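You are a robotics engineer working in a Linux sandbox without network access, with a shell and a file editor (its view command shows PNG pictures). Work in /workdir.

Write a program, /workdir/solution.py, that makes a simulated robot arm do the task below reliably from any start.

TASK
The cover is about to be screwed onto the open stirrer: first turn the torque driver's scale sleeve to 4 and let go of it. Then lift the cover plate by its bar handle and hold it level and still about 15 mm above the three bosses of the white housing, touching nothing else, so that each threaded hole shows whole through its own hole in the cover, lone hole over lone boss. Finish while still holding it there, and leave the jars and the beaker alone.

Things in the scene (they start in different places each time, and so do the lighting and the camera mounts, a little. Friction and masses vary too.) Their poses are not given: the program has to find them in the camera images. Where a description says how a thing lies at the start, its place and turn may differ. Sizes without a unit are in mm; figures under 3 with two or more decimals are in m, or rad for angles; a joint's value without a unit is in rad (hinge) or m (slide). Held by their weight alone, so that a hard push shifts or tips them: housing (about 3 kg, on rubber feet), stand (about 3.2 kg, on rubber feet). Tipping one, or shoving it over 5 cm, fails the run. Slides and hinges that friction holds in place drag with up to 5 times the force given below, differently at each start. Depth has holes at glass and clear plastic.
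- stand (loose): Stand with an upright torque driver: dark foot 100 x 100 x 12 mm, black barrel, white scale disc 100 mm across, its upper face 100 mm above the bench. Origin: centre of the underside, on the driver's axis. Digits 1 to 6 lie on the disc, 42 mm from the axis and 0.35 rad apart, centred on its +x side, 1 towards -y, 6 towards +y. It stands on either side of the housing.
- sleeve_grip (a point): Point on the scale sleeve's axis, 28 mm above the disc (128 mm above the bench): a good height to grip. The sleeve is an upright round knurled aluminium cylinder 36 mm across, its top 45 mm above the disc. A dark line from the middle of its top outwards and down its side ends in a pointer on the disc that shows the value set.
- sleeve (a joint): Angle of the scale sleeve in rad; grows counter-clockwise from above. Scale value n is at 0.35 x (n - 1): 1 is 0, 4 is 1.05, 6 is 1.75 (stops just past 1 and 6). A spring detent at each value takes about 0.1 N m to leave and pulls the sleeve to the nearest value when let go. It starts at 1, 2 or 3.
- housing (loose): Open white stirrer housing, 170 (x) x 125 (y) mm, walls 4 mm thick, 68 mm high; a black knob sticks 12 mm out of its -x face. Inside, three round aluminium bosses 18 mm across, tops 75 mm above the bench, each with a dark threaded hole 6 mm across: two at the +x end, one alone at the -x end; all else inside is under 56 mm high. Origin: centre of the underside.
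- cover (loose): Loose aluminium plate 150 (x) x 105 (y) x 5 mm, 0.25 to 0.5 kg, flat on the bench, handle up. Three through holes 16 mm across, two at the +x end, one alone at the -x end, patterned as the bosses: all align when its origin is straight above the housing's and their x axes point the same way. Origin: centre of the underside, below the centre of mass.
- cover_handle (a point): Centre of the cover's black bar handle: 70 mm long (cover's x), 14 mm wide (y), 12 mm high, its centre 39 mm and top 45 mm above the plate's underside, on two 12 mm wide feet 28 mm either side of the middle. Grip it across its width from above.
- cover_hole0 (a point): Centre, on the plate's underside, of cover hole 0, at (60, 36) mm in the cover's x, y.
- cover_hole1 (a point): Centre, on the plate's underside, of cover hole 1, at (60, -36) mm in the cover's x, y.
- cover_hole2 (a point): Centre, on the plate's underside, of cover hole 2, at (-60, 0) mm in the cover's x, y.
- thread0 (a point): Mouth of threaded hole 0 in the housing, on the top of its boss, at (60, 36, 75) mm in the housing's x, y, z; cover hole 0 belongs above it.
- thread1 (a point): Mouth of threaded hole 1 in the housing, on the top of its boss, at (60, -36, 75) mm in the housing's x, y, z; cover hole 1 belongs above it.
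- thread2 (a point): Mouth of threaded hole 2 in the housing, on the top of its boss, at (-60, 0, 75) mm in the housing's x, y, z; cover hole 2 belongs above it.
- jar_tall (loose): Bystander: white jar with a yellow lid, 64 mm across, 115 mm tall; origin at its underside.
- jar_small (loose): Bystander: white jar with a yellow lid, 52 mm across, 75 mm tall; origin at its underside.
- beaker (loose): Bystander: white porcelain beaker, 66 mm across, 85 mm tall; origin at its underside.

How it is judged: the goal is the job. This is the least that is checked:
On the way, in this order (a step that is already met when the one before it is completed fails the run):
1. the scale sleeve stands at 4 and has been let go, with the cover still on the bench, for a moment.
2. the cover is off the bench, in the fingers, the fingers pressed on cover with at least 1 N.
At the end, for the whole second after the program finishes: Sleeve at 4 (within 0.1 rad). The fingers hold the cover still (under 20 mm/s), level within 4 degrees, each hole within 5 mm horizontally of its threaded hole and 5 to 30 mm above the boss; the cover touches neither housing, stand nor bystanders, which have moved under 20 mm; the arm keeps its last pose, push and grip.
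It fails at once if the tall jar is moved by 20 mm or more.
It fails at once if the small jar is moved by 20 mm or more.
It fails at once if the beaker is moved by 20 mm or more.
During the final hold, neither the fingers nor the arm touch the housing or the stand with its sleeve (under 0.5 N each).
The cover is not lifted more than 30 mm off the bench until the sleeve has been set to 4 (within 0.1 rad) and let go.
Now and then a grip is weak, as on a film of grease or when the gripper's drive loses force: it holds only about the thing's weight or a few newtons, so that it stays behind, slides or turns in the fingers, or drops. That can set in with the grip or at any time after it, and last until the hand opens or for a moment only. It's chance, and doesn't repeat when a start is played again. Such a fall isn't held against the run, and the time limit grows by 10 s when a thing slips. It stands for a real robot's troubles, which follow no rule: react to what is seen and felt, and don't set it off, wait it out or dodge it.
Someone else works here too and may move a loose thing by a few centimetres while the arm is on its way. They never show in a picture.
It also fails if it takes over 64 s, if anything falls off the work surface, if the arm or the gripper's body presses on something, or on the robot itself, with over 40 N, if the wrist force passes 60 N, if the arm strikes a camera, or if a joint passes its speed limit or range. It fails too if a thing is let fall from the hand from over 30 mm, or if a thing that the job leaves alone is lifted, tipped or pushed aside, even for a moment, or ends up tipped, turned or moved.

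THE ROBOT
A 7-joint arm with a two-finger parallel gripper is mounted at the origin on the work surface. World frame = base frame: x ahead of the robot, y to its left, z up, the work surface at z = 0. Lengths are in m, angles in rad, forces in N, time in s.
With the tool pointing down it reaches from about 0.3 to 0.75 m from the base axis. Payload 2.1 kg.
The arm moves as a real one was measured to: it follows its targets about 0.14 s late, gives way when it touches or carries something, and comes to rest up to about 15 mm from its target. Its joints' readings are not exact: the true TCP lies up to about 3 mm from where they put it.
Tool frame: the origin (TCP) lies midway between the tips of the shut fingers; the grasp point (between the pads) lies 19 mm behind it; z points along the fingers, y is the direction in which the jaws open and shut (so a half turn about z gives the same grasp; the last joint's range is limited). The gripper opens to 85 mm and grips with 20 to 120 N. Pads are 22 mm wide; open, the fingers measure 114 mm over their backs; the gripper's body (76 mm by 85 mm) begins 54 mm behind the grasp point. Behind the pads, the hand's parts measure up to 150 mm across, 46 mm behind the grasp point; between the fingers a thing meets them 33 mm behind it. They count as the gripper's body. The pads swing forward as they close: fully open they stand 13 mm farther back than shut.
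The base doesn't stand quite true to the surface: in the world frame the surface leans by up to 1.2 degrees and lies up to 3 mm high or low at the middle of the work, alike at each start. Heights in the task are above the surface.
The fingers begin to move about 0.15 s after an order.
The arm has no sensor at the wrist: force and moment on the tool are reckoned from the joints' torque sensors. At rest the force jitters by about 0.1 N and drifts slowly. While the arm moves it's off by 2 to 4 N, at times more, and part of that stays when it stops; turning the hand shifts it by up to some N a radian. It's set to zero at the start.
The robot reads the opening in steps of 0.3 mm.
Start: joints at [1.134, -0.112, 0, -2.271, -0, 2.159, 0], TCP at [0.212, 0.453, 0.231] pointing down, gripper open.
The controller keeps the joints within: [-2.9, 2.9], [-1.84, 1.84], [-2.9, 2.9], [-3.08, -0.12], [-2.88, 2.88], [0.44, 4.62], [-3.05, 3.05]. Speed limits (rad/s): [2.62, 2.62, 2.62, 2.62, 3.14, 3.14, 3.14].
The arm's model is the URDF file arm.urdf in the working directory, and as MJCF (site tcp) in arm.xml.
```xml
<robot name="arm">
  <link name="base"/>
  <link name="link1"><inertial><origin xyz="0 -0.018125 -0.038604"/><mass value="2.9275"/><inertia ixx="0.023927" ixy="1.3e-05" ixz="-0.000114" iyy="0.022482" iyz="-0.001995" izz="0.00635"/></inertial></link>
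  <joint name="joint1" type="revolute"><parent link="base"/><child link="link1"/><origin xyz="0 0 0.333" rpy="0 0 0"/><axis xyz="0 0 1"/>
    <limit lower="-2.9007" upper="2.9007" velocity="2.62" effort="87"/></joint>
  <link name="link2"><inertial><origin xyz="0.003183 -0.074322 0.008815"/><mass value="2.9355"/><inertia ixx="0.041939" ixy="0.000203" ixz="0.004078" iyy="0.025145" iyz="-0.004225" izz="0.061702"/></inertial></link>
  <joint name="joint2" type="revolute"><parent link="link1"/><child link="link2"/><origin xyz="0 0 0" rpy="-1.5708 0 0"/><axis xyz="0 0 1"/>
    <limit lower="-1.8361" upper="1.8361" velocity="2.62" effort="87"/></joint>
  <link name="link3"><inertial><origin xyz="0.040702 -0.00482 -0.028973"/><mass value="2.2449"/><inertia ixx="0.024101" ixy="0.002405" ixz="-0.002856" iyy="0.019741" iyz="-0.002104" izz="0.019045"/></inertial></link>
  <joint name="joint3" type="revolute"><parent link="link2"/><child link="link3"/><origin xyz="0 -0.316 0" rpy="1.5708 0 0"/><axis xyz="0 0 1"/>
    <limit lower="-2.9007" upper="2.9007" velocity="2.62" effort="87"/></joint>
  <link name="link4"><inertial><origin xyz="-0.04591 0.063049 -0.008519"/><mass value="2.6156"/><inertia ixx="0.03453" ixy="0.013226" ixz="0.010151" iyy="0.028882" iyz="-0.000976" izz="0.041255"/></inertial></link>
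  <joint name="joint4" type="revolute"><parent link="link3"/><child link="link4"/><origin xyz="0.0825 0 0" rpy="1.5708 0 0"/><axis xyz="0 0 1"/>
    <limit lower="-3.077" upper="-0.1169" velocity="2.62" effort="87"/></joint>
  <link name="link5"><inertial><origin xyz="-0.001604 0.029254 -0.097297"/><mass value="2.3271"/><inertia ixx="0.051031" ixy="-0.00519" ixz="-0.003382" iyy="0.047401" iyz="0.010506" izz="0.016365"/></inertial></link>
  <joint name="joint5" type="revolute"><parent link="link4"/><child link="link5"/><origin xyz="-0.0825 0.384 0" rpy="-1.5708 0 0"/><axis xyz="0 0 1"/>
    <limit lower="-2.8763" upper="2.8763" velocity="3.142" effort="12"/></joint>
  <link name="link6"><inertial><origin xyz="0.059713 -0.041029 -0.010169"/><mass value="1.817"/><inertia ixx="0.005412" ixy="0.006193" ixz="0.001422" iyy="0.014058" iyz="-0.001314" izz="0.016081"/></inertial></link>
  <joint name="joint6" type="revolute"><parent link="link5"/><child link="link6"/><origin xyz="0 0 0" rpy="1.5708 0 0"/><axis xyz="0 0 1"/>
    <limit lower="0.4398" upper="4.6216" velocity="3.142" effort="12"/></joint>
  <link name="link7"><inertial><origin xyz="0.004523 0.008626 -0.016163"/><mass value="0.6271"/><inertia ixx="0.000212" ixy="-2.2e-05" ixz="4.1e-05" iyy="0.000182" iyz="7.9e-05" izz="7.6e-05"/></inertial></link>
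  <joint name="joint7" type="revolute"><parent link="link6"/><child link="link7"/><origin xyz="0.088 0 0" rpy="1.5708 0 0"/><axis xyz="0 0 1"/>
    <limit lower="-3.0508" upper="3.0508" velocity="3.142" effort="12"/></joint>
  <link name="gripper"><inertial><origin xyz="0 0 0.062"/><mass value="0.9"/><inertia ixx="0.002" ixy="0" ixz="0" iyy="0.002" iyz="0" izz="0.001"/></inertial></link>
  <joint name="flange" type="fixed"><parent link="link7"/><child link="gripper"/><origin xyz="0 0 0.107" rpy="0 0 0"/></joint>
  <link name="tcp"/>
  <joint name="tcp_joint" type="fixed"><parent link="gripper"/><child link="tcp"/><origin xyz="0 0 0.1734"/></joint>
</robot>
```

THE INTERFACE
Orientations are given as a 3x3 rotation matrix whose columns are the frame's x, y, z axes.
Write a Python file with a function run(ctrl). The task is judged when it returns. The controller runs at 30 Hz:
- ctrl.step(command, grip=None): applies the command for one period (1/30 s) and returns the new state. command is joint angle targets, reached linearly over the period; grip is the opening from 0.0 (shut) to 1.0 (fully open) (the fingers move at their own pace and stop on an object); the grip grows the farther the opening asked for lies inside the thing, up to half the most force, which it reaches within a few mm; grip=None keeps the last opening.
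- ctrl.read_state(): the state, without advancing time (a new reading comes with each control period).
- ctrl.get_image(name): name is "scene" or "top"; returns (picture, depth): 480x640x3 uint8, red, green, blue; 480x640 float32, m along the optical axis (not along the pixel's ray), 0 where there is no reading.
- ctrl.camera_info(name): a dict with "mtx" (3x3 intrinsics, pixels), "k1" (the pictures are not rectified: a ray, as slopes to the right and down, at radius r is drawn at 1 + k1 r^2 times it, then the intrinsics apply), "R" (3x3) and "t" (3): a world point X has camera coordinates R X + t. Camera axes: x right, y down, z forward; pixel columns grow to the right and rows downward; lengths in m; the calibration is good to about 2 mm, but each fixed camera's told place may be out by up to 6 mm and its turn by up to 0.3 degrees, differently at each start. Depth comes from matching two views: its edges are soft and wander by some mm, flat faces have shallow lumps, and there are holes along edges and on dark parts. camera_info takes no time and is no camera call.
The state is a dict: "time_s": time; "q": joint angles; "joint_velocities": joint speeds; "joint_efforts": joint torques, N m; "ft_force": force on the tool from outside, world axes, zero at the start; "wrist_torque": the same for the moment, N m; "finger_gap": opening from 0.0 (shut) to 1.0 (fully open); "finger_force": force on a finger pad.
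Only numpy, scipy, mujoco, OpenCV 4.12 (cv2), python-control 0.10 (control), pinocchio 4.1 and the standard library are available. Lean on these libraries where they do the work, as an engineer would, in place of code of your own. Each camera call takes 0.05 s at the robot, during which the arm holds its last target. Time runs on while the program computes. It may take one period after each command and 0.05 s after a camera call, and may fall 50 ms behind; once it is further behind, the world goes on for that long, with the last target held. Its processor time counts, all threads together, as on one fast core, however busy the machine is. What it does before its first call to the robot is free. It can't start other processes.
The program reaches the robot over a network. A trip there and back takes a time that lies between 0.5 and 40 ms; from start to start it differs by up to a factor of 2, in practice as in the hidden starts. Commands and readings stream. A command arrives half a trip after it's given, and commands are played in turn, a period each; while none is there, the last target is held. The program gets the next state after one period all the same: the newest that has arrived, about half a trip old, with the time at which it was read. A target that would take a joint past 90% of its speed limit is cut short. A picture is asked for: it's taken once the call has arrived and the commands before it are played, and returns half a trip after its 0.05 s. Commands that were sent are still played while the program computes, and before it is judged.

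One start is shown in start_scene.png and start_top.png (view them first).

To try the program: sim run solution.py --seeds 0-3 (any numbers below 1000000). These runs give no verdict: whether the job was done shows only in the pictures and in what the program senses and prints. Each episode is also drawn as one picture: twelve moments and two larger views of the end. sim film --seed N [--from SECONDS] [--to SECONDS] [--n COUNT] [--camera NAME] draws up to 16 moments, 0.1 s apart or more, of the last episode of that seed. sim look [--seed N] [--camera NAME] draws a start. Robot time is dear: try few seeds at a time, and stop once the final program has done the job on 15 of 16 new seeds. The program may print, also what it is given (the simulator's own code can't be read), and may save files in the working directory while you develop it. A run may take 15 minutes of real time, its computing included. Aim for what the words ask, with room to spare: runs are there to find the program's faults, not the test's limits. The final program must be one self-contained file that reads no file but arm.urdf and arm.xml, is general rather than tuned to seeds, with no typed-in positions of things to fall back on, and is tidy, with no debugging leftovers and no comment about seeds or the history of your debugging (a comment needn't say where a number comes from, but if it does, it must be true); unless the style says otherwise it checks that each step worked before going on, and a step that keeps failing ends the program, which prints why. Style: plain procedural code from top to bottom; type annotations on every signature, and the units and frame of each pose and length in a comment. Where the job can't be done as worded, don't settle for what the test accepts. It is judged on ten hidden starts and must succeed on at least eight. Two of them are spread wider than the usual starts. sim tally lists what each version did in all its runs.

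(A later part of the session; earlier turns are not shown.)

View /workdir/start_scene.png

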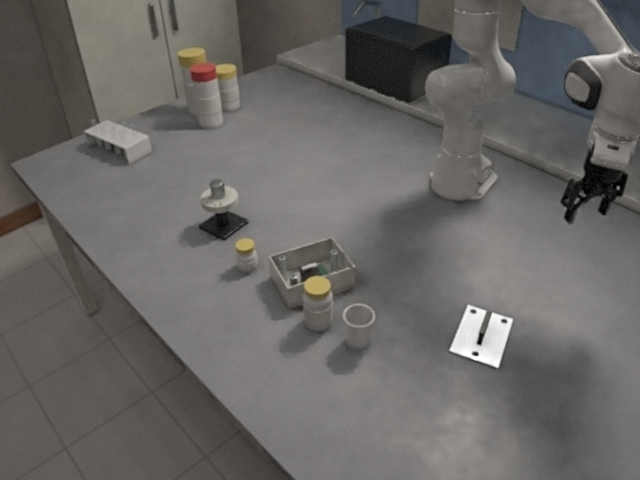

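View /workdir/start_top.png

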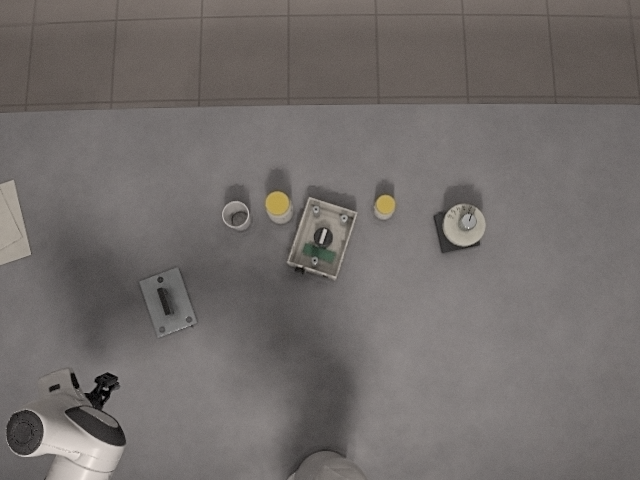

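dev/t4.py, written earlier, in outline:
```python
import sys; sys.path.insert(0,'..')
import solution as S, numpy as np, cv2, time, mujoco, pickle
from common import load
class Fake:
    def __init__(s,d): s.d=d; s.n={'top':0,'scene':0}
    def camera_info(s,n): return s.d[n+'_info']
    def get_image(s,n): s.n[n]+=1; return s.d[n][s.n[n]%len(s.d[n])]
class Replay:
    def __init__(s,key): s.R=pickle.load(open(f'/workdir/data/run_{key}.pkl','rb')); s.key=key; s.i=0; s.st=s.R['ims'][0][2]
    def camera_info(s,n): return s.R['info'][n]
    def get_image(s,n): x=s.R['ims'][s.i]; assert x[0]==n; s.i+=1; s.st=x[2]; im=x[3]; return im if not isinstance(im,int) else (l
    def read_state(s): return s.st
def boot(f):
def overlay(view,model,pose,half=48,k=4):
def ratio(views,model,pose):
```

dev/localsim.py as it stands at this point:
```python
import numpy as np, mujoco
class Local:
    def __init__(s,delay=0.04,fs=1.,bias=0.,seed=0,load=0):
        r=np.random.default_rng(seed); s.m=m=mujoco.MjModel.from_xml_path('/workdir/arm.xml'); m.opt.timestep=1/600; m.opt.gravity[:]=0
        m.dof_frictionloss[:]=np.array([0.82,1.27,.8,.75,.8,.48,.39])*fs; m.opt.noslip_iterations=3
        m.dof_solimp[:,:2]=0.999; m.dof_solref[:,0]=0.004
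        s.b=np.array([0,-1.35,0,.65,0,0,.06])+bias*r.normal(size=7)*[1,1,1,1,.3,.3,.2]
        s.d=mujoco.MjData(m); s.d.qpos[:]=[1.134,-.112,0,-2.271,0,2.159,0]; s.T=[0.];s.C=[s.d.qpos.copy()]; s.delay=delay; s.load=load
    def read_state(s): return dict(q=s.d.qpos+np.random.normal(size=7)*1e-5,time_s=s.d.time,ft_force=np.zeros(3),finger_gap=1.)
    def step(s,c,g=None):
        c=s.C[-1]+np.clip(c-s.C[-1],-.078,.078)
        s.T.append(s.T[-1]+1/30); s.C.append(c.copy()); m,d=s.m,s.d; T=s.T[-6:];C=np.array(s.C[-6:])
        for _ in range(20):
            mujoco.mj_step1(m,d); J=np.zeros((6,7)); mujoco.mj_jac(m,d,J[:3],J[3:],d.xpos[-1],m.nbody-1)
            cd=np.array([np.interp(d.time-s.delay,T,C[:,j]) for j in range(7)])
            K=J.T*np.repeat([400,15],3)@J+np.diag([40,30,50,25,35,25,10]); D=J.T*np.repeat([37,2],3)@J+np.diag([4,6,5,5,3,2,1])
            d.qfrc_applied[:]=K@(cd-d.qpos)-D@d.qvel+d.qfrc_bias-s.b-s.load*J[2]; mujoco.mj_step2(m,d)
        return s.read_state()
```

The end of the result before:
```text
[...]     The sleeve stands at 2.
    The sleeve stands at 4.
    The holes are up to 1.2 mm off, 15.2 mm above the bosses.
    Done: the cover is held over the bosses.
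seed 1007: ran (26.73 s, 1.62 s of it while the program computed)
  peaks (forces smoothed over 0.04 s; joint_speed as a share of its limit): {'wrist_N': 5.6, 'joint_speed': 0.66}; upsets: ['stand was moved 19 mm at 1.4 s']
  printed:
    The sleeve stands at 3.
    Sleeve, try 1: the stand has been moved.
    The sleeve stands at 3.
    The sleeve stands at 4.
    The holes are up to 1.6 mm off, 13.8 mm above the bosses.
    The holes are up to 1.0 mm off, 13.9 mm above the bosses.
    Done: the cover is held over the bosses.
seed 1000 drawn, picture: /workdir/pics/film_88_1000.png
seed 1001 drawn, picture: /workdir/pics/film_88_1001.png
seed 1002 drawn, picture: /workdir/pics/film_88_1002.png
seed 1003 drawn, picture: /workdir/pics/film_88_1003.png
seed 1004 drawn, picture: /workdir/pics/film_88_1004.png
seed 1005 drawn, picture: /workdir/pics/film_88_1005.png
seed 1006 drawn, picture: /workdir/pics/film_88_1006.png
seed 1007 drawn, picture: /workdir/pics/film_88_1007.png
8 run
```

```bash
cd /workdir; sim run solution.py --seeds 1008-1015 | grep -v drawn; cat > dev/ends.py <<'E'
import cv2,glob,numpy as np,sys
seeds=range(int(sys.argv[1]),int(sys.argv[2])+1); T=[]
for s in seeds:
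    im=cv2.imread(sorted(glob.glob(f'pics/film_*_{s}.png'))[-1]); a=im[675:,:600][130:330,110:490]; b=im[675:,600:][150:350,220:420]
    t=cv2.resize(np.hstack([a,b]),None,fx=1.7,fy=1.7,interpolation=cv2.INTER_CUBIC); cv2.putText(t,str(s),(5,20),0,.7,(0,255,255),2); T.append(t)
cv2.imwrite(sys.argv[3],np.vstack([np.hstack(T[i:i+2]) for i in range(0,len(T),2)]))
E
python3 dev/ends.py 1000 1007 pics/all.png; python3 dev/ends.py 1008 1015 pics/z.png
```

View /workdir/pics/all.png

View /workdir/pics/z.png

```text
seed 1008: ran (26.03 s, 1.41 s of it while the program computed)
  peaks (forces smoothed over 0.04 s; joint_speed as a share of its limit): {'wrist_N': 5.06, 'joint_speed': 0.51}; upsets: ['stand was moved 19 mm at 2.6 s']
  printed:
    The sleeve stands at 3.
    Sleeve, try 1: the stand has been moved.
    The sleeve stands at 3.
    The sleeve stands at 4.
    The holes are up to 0.4 mm off, 15.2 mm above the bosses.
    Done: the cover is held over the bosses.
seed 1009: ran (25.28 s, 1.64 s of it while the program computed)
  peaks (forces smoothed over 0.04 s; joint_speed as a share of its limit): {'wrist_N': 6.73, 'joint_speed': 0.51}; upsets: ['stand was moved 32 mm at 1.3 s']
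  printed:
    The sleeve stands at 2.
    Sleeve, try 1: the stand has been moved.
    The sleeve stands at 2.
    The sleeve stands at 4.
    The holes are up to 2.2 mm off, 14.0 mm above the bosses.
    The holes are up to 0.8 mm off, 14.2 mm above the bosses.
    Done: the cover is held over the bosses.
seed 1010: ran (21.22 s, 1.69 s of it while the program computed)
  peaks (forces smoothed over 0.04 s; joint_speed as a share of its limit): {'wrist_N': 4.88, 'joint_speed': 0.5}
  printed:
    The sleeve stands at 2.
    The sleeve stands at 4.
    The holes are up to 2.2 mm off, 15.0 mm above the bosses.
    The holes are up to 0.7 mm off, 14.2 mm above the bosses.
    Done: the cover is held over the bosses.
seed 1011: ran (33.86 s, 1.48 s of it while the program computed)
  peaks (forces smoothed over 0.04 s; joint_speed as a share of its limit): {'wrist_N': 8.0, 'joint_speed': 0.65}; upsets: ['stand was moved 32 mm at 2.3 s']
  printed:
    The sleeve stands at 2.
    Sleeve, try 1: the stand has been moved.
    The sleeve stands at 2.
    The sleeve stands at 4.
    Cover, try 1: the fingers have no firm grip on the cover's handle.
    The holes are up to 1.3 mm off, 15.4 mm above the bosses.
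    Done: the cover is held over the bosses.
seed 1012: ran (23.21 s, 1.64 s of it while the program computed)
  peaks (forces smoothed over 0.04 s; joint_speed as a share of its limit): {'wrist_N': 5.65, 'joint_speed': 0.65}
  printed:
    The sleeve stands at 3.
    The sleeve stands at 4.
    The holes are up to 2.6 mm off, 15.8 mm above the bosses.
    The holes are up to 0.8 mm off, 15.7 mm above the bosses.
    Done: the cover is held over the bosses.
seed 1013: ran (23.76 s, 1.37 s of it while the program computed)
  peaks (forces smoothed over 0.04 s; joint_speed as a share of its limit): {'wrist_N': 5.66, 'joint_speed': 0.5}; upsets: ['stand was moved 30 mm at 1.4 s']
  printed:
    The sleeve stands at 2.
    Sleeve, try 1: the stand has been moved.
    The sleeve stands at 2.
    The sleeve stands at 4.
    The holes are up to 1.1 mm off, 14.8 mm above the bosses.
    Done: the cover is held over the bosses.
seed 1014: ran (20.58 s, 1.38 s of it while the program computed)
  peaks (forces smoothed over 0.04 s; joint_speed as a share of its limit): {'wrist_N': 5.86, 'joint_speed': 0.64}
  printed:
    The sleeve stands at 1.
    The sleeve stands at 4.
    The holes are up to 1.4 mm off, 15.3 mm above the bosses.
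    Done: the cover is held over the bosses.
seed 1015: ran (23.4 s, 1.31 s of it while the program computed)
  peaks (forces smoothed over 0.04 s; joint_speed as a share of its limit): {'wrist_N': 6.54, 'joint_speed': 0.5}; upsets: ['stand was moved 29 mm at 1.5 s']
  printed:
    The sleeve stands at 3.
    Sleeve, try 1: the stand has been moved.
    The sleeve stands at 3.
    The sleeve stands at 4.
    The holes are up to 1.2 mm off, 15.5 mm above the bosses.
    Done: the cover is held over the bosses.
8 run
```

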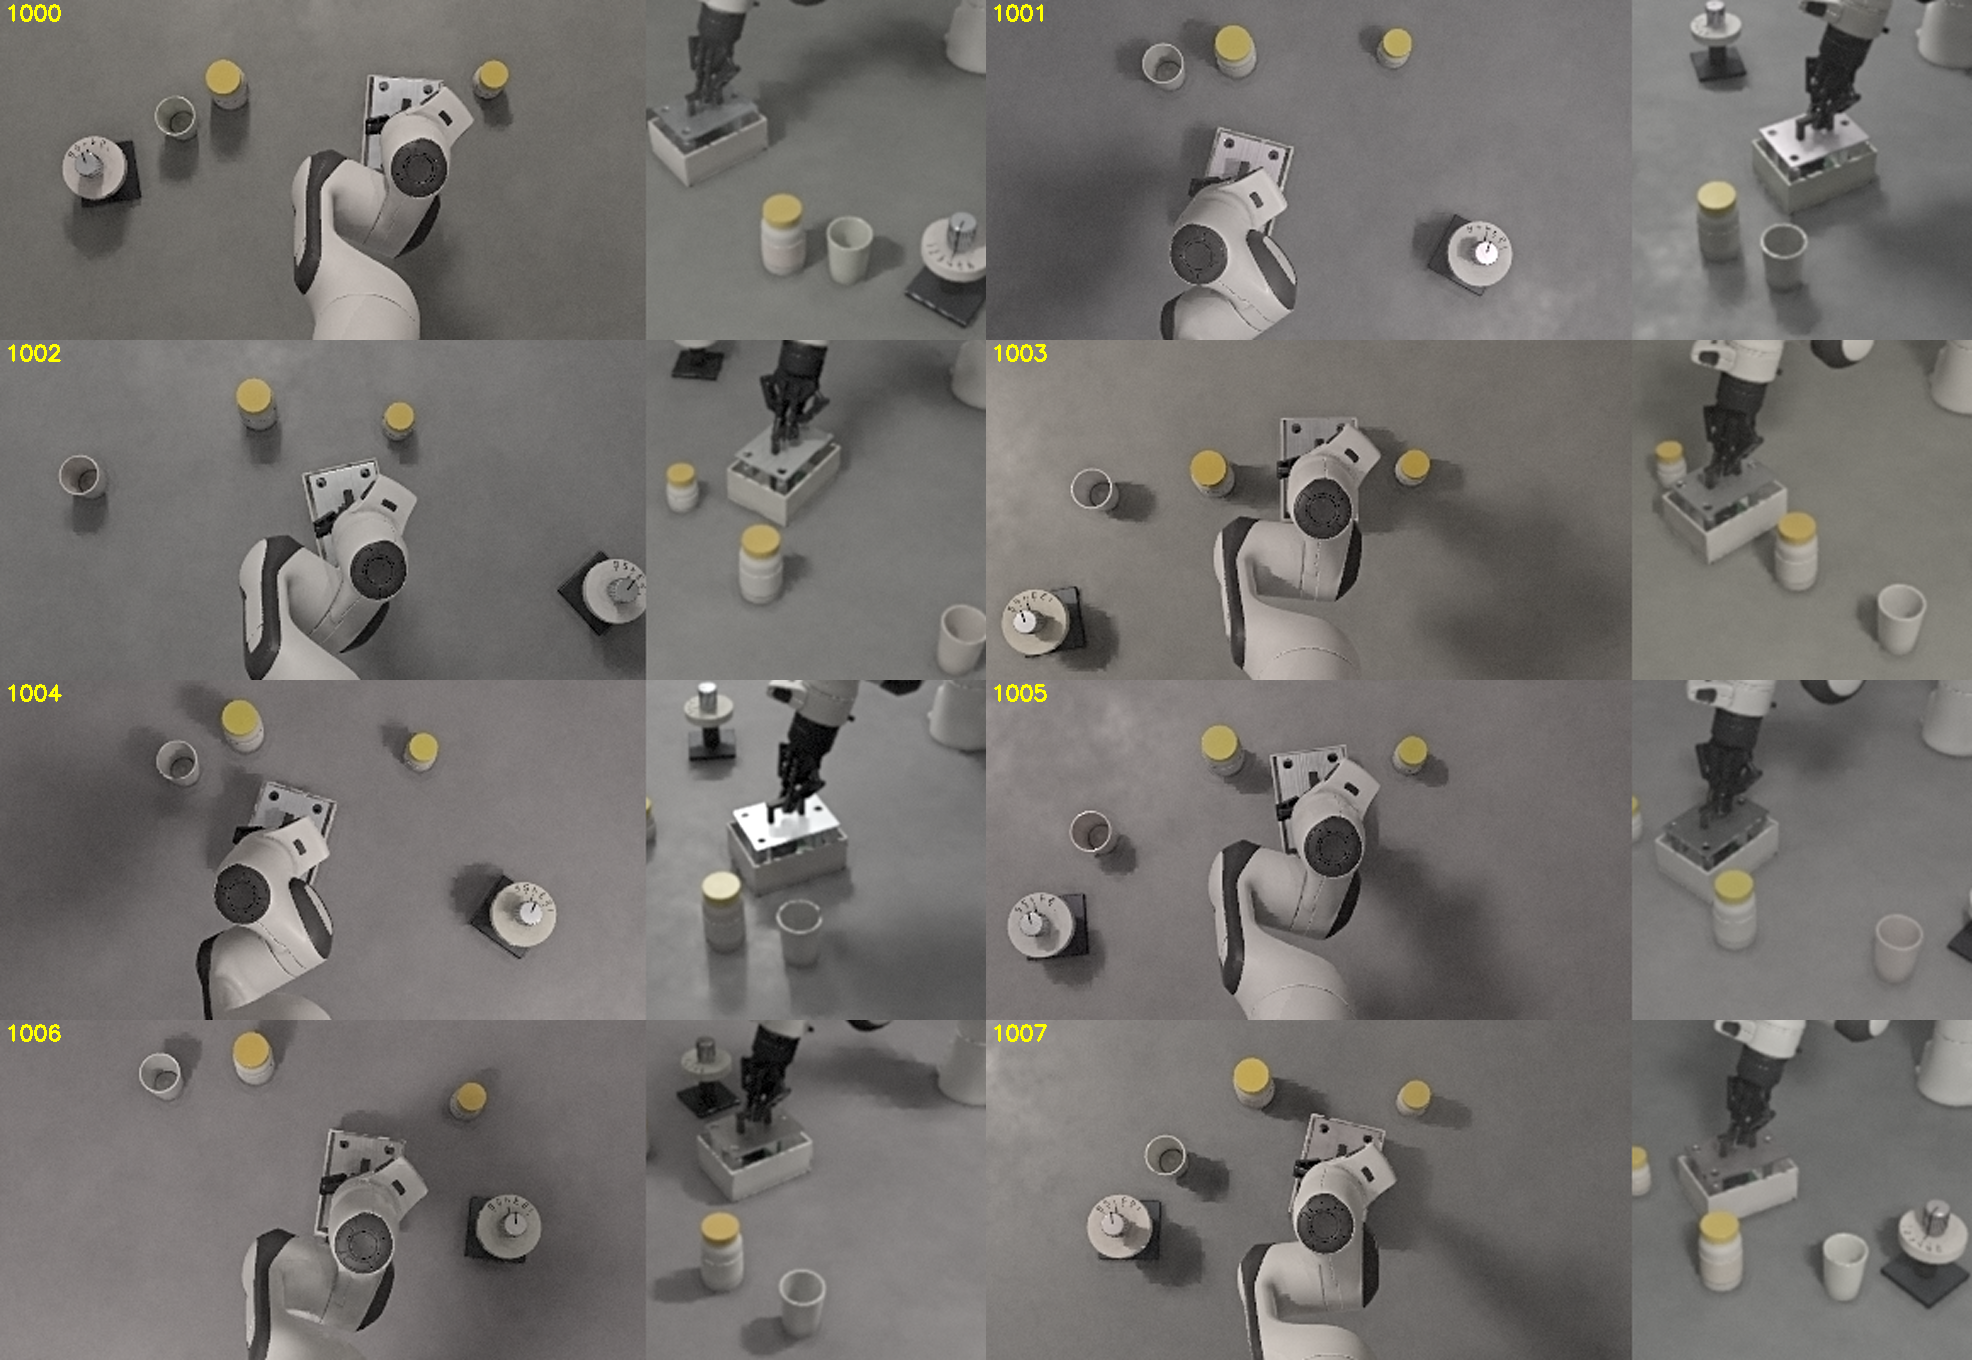

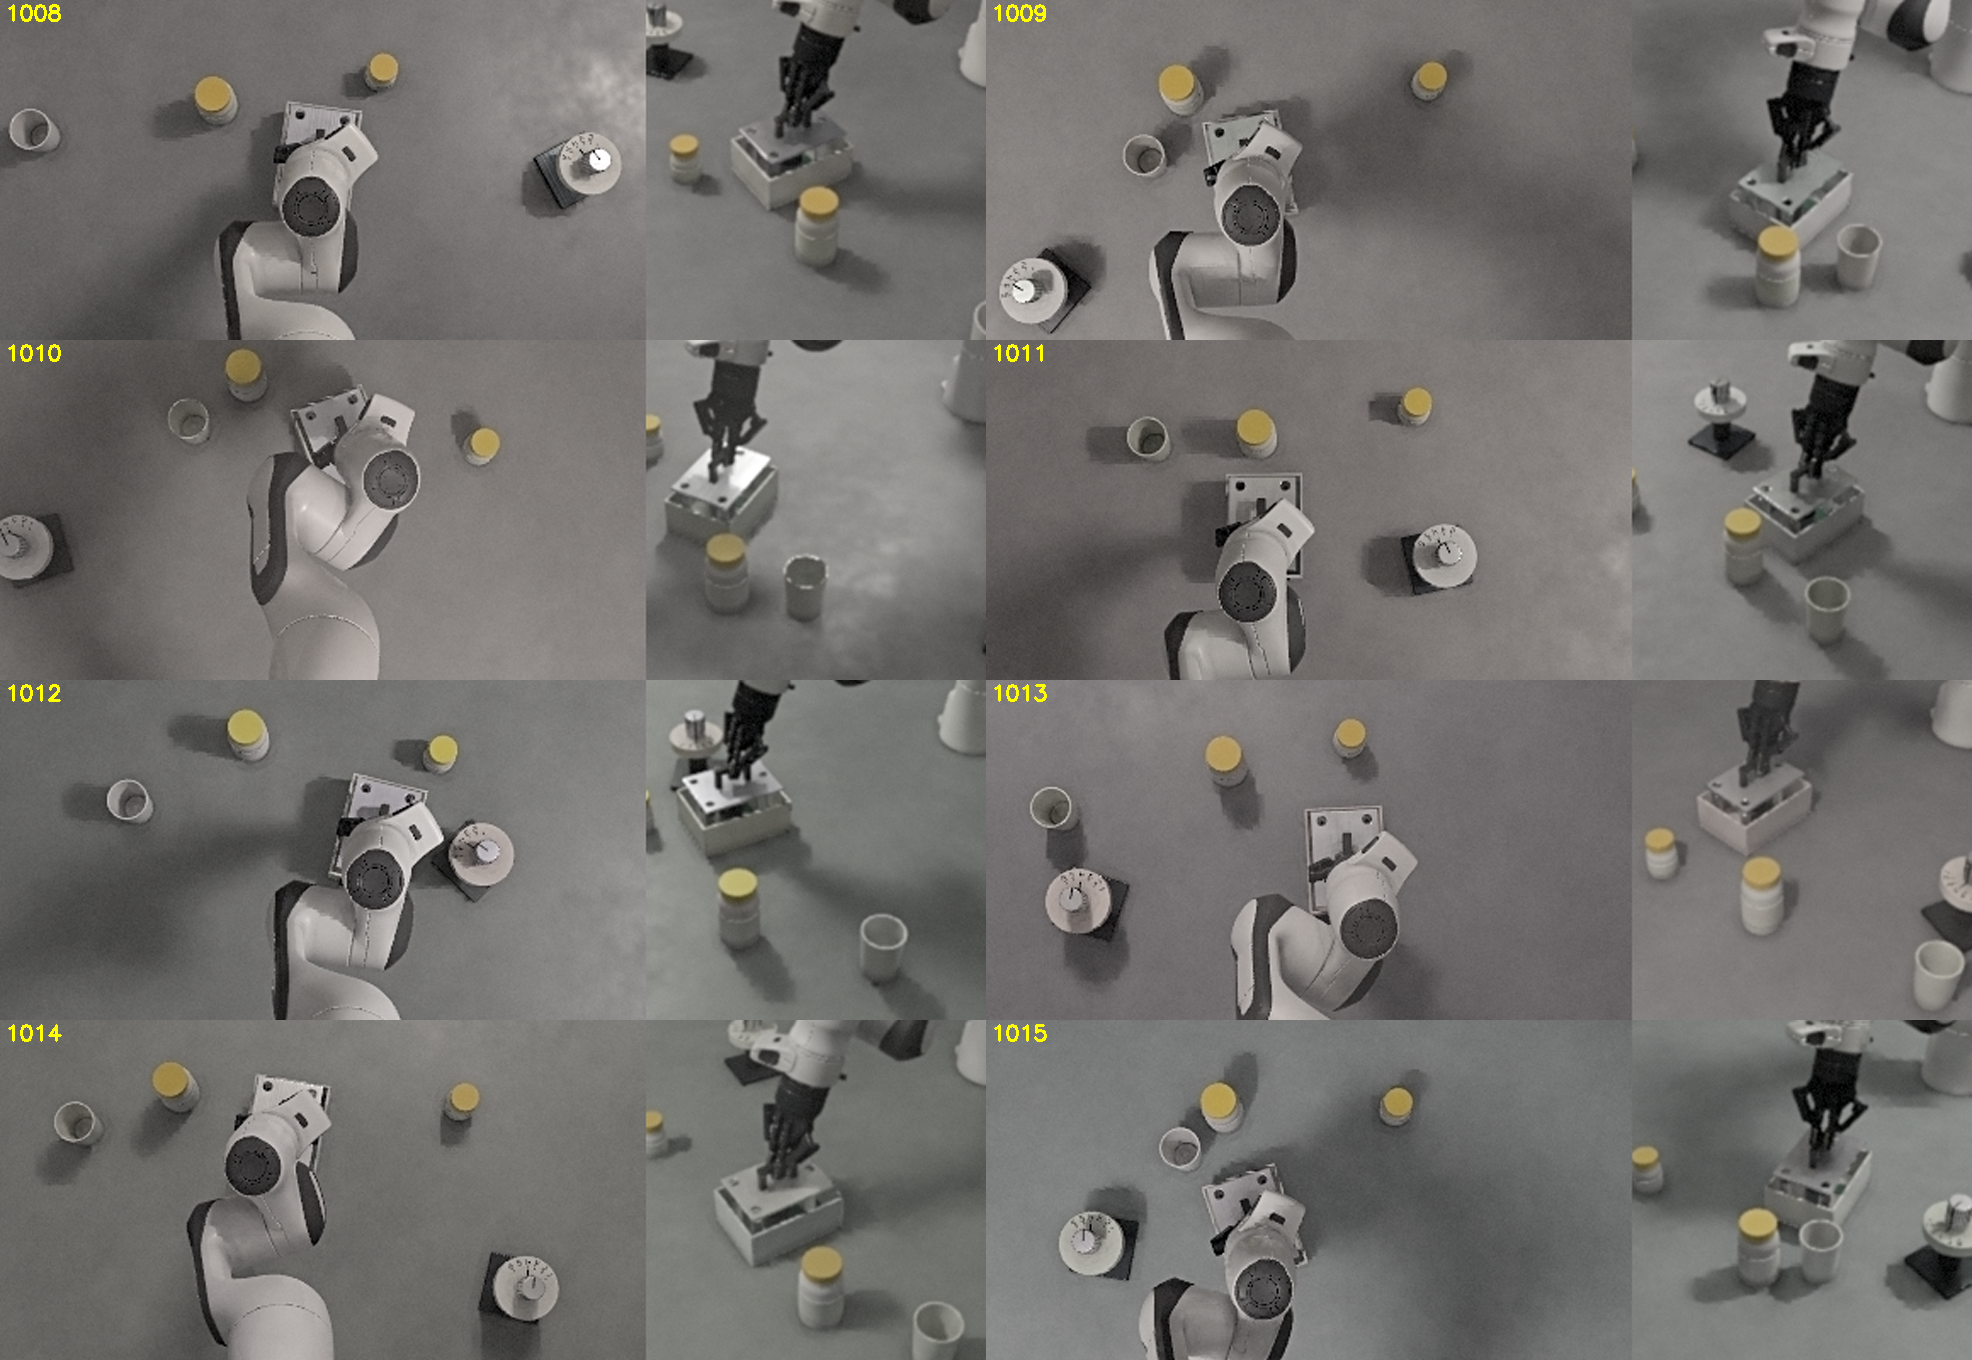

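```bash
cd /workdir; cat > dev/dials.py <<'E'
import cv2,glob,numpy as np
P=[(95,168),(1480,254),(615,592),(1035,622),(523,914),(1041,926),(509,1228),(1120,1227),(589,163),(1033,291),(20,547),(1445,556),(481,854),(1079,902),(526,1289),(1091,1244)]; T=[]
for k,(u,v) in enumerate(P):
    im=cv2.imread(sorted(glob.glob(f'pics/film_*_{1000+k}.png'))[-1]); c=(110+(u%986)/1.7,675+130+(v%340)/1.7)
    T.append(cv2.resize(cv2.getRectSubPix(im,(50,50),(round(c[0])+.5,round(c[1])+.5)),None,fx=8,fy=8,interpolation=cv2.INTER_CUBIC))
cv2.imwrite('pics/z.png',np.vstack([np.hstack(T[i:i+4]) for i in range(0,16,4)]))
E
python3 dev/dials.py; cd dev; cat > t15.py <<'E'
from t4 import *
from localsim import Local
class L2(Local):
    def read_state(s): return dict(Local.read_state(s),finger_gap=.15,finger_force=59.)
for name,cy in (('bosses',1.),('waiting',2.7),('transit',-2.),('lift',2.6)):
    c=L2(); s=c.read_state(); r=S.Robot(c,m,mujoco.MjData(m),np.eye(4),[],s,[s['q']]*3,S.TORQUE_ERROR.copy())
    C=S.make_pose(np.array([.5,-.3,0]),cy); H=S.make_pose(np.array([.53,.02,0]),.2); L=S.Layout(None,H,C,C); G=S.choose_grasp(r,L,.12); g=S.within_wrist_range(r,C,G)
    at={'bosses':S.at_height(H,.09),'waiting':S.waiting_pose(L,.12),'transit':S.make_pose(np.array([.55,-.15,.12]),.2),'lift':S.at_height(g,.05)}[name]
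    S.go(r,at@G); r.hold=np.linalg.inv(G); t=c.d.time; S.set_cover_down(r,L,.12); e=S.hand_now(r)@np.linalg.inv(G); print(name,e[:3,3]*1e3,'%.2f'%S.yaw_of(e),'%.1f s'%(c.d.time-t))
E
python3 t15.py; cd ..; sim tally solution.py; rm -rf __pycache__; sed -n 1,70p solution.py
```

View /workdir/pics/z.png

```text
bosses [531.47  19.77  76.11] 0.20 1.0 s
waiting [ 499.13 -298.7    -4.49] 2.84 5.1 s
transit [ 498.5  -299.35   -4.5 ] 1.14 3.6 s
lift [ 499.67 -300.56   -0.92] 2.37 1.5 s
version 1, dev/grab.py: 2 runs, on seeds 0-1; peak wrist force 0 N, highest fall 0 mm, largest shift of a thing to be left alone 0 mm
version 2, dev/grab.py: 12 runs, on seeds 0-11; peak wrist force 0 N, highest fall 0 mm, largest shift of a thing to be left alone 0 mm
version 3, dev/arm1.py: 1 runs, on seeds 0; peak wrist force 2 N, highest fall 0 mm, largest shift of a thing to be left alone 0 mm
version 4, dev/x0.py: 3 runs, on seeds 0-2; peak wrist force 13 N, highest fall 0 mm, largest shift of a thing to be left alone 0 mm
version 5, dev/x1.py: 6 runs, on seeds 2-7; peak wrist force 10 N, highest fall 0 mm, largest shift of a thing to be left alone 0 mm
version 6, dev/x2.py: 8 runs, on seeds 8-15; peak wrist force 12 N, highest fall 91 mm, largest shift of a thing to be left alone 0 mm
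version 7, dev/x2.py: 8 runs, on seeds 11,14,16-21; peak wrist force 8 N, highest fall 0 mm, largest shift of a thing to be left alone 0 mm
version 8, dev/x3.py: 4 runs, on seeds 5,7,10,19; peak wrist force 8 N, highest fall 10 mm, largest shift of a thing to be left alone 0 mm
version 9, dev/grab.py: 30 runs, on seeds 100-129; peak wrist force 0 N, highest fall 0 mm, largest shift of a thing to be left alone 0 mm
version 10, dev/x3.py: 2 runs, on seeds 5,19; peak wrist force 8 N, highest fall 13 mm, largest shift of a thing to be left alone 0 mm
version 11, dev/x2.py: 4 runs, on seeds 106,112,122-123; peak wrist force 7 N, highest fall 0 mm, largest shift of a thing to be left alone 0 mm
version 12, solution.py as it stands: 16 runs, on seeds 1000-1015; peak wrist force 8 N, highest fall 0 mm, largest shift of a thing to be left alone 0 mm
"""Set the torque driver's sleeve to 4, then hold the cover 15 mm above the housing's bosses.

Things are found by fitting models of their edges to the colour pictures; depth only gives first
guesses and tells what is hidden. The cover is held with the hand leaning back a little, so that the
top camera sees past the wrist and measures cover and housing in the same picture.

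Lengths are in m and angles in rad. A pose is a 4x4 matrix, in the bench frame unless said otherwise:
the world frame tilted so that the bench is z = 0. The hand frame has the tool's axes and its origin
at the grasp point.
"""
from dataclasses import dataclass, replace
from typing import Any

import cv2
import mujoco
import numpy as np
from scipy.interpolate import CubicSpline
from scipy.signal.windows import tukey
from scipy.spatial.transform import Rotation

Array = np.ndarray
UP = np.array([0.0, 0.0, 1.0])
ORIGIN = np.zeros(3)

# The things; m, each in its own frame.
DISC_RADIUS, DISC_BOTTOM, DISC_TOP = 0.050, 0.080, 0.100
SLEEVE_RADIUS, SLEEVE_TOP = 0.018, 0.145
DIGIT_RADIUS = 0.042
RIM_TOP, BOSS_TOP = 0.068, 0.075
PLATE_TOP, BAR_MIDDLE, BAR_TOP, BAR_WIDTH = 0.005, 0.039, 0.045, 0.014
HOLES = np.array([[0.060, 0.036, 0.0], [0.060, -0.036, 0.0], [-0.060, 0.0, 0.0]])

# The job.
DETENT = 0.35  # rad from one scale value to the next
WANTED_VALUE = 4
SLEEVE_GRIP = 0.131  # m above the bench; keeps the fingertips clear of the disc
SLEEVE_OPENING, HANDLE_OPENING = 0.075, 0.050  # m between the pads before each grip
HOVER_GAP = 0.015  # m from the bosses up to the cover
APPROACH_HEIGHT = 0.19  # m above the bench, of the grasp point; the fingertips then clear everything
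MOST_LEAN = 0.35  # rad, of the hand towards the cover's -x end
TRIES = 5  # for each step

# The part of the bench that is searched, as a map.
MAP_CORNER = np.array([0.15, -0.66])  # m, bench frame
MAP_CELL = 0.004  # m
MAP_SHAPE = (185, 330)  # cells along x and y
WORK_MIDDLE = np.array([0.5, 0.0, 0.0])  # m, world frame; the bench is taken to pass through it

# Doubt in a pose before it is fitted, along (m) and about (rad) the bench axes.
LEVEL = np.array([0.01, 0.01, 1e-5, 1e-5, 1e-5, 0.1])
FREE = np.array([0.01, 0.01, 0.01, 0.05, 0.05, 0.1])
SHIFTED = np.array([0.01, 0.01, 1e-5, 1e-5, 1e-5, 1e-5])

# The arm.
PERIOD = 1 / 30  # s
FULL_OPENING = 0.085  # m
GRASP_BEHIND_TCP = 0.019  # m, along the tool's z
DOWNWARD = np.diag([1.0, -1.0, -1.0, 1.0])  # the hand pointing down, in a frame with z up
JOINT_LOW = np.array([-2.8, -1.74, -2.8, -3.02, -2.78, 0.54, -3.02])  # rad, inside the real limits
JOINT_HIGH = np.array([2.8, 1.74, 2.8, -0.22, 2.78, 4.52, 3.02])
JOINT_SPEED = np.array([1.3, 1.3, 1.3, 1.3, 1.6, 1.6, 2.0])  # rad/s, the most that is planned
STILL = np.zeros(7)
# A model of how the arm follows its targets: springs (N/m, N m/rad) and dampers (the same, times s)
# at the flange and at the joints, and each joint's dry friction and steady torque error (N m).
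FLANGE_SPRING, FLANGE_DAMPER = np.repeat([400.0, 15.0], 3), np.repeat([37.0, 2.0], 3)
JOINT_SPRING = np.array([40.0, 30.0, 50.0, 25.0, 35.0, 25.0, 10.0])
JOINT_DAMPER = np.array([4.0, 6.0, 5.0, 5.0, 3.0, 2.0, 1.0])
FRICTION = np.array([0.82, 1.27, 0.8, 0.75, 0.8, 0.48, 0.39])
TORQUE_ERROR = np.array([0.0, -1.35, 0.0, 0.65, 0.0, 0.0, 0.06])
COVER_WEIGHT = 3.7  # N, the middle of its range
```

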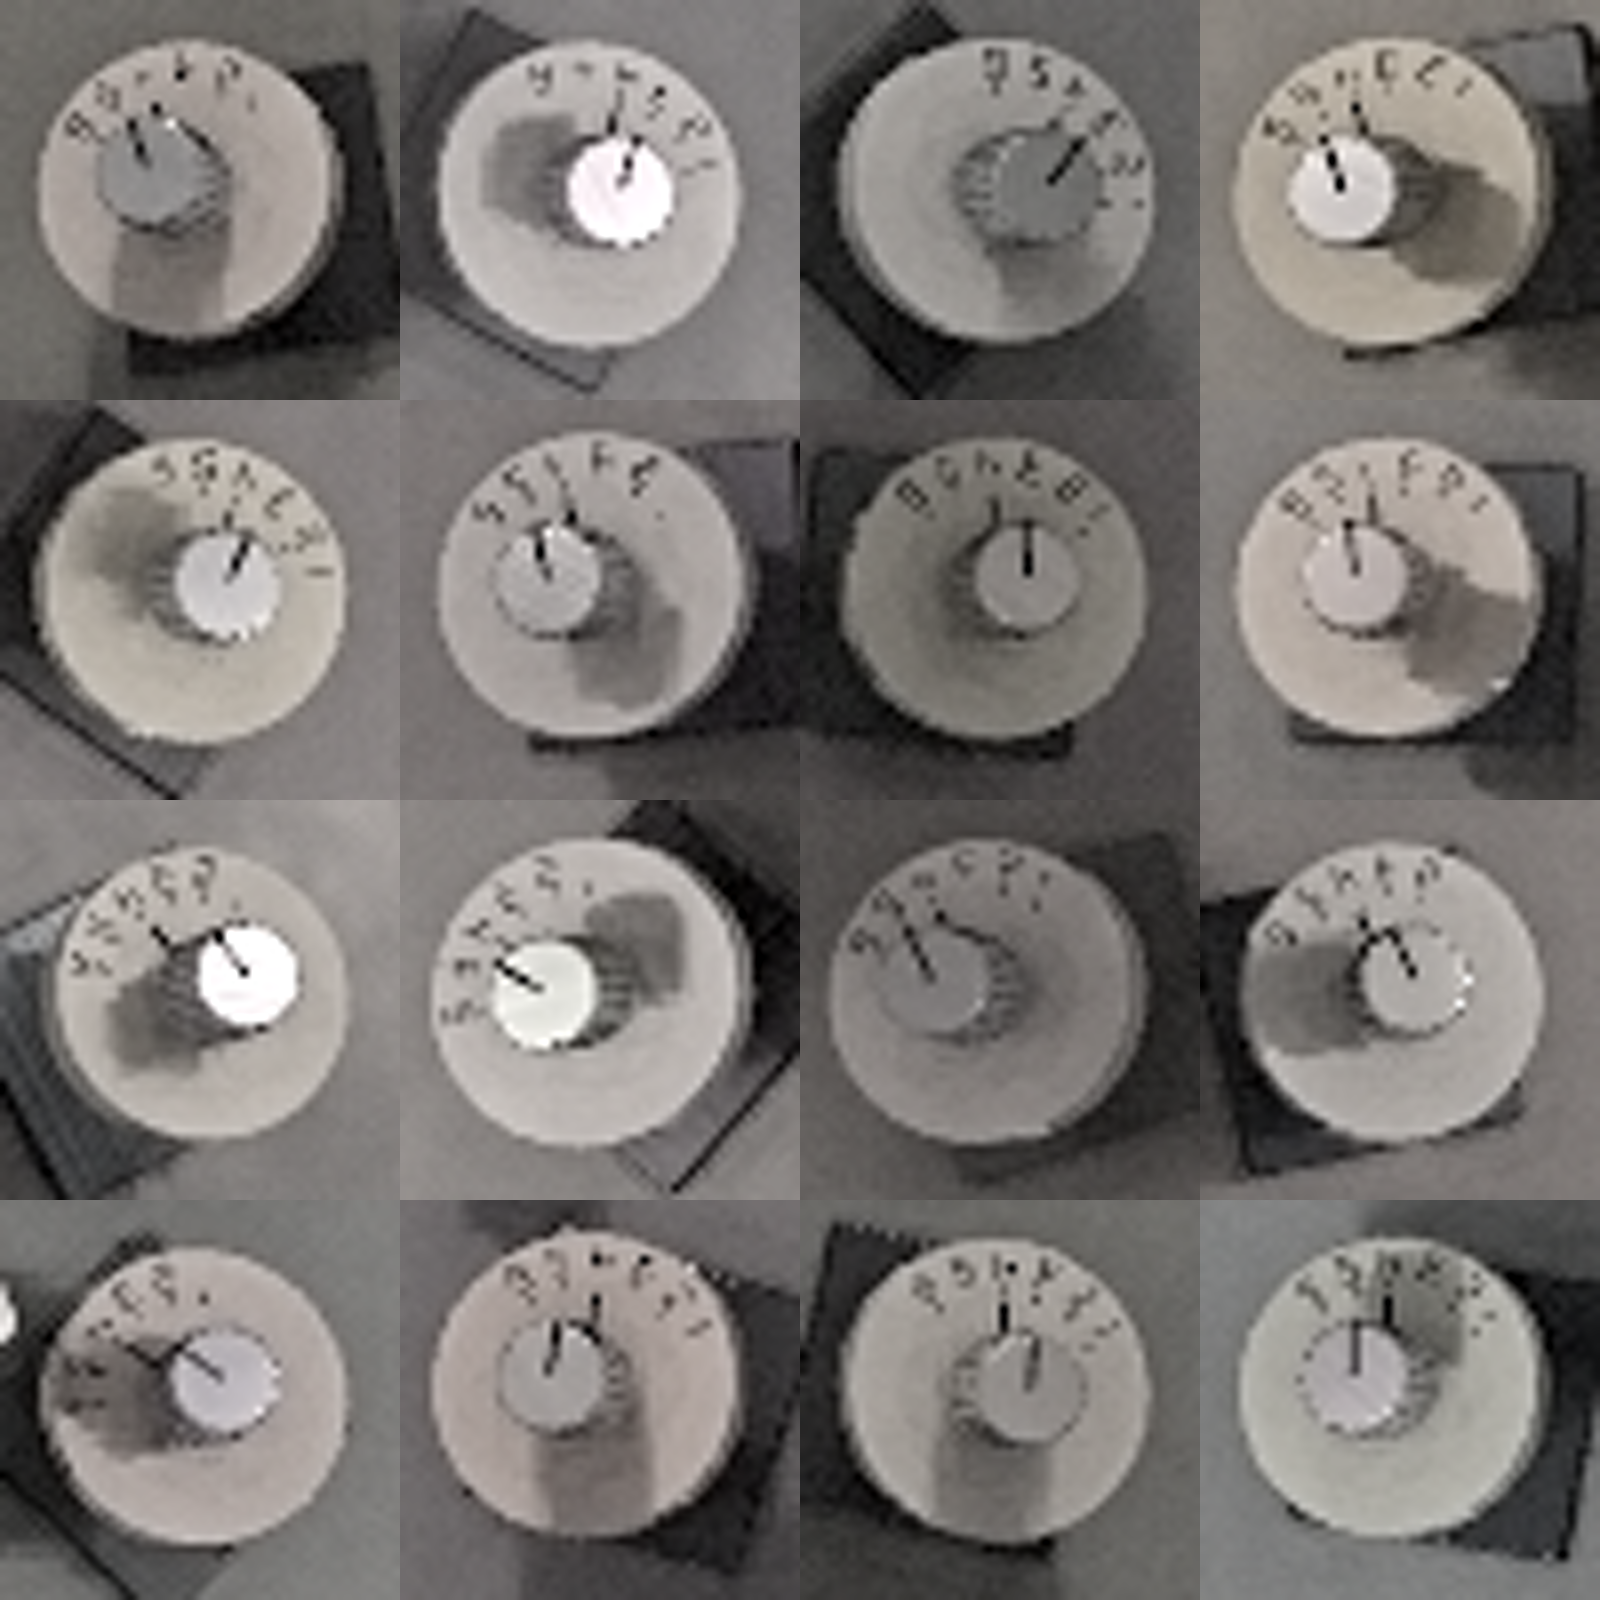

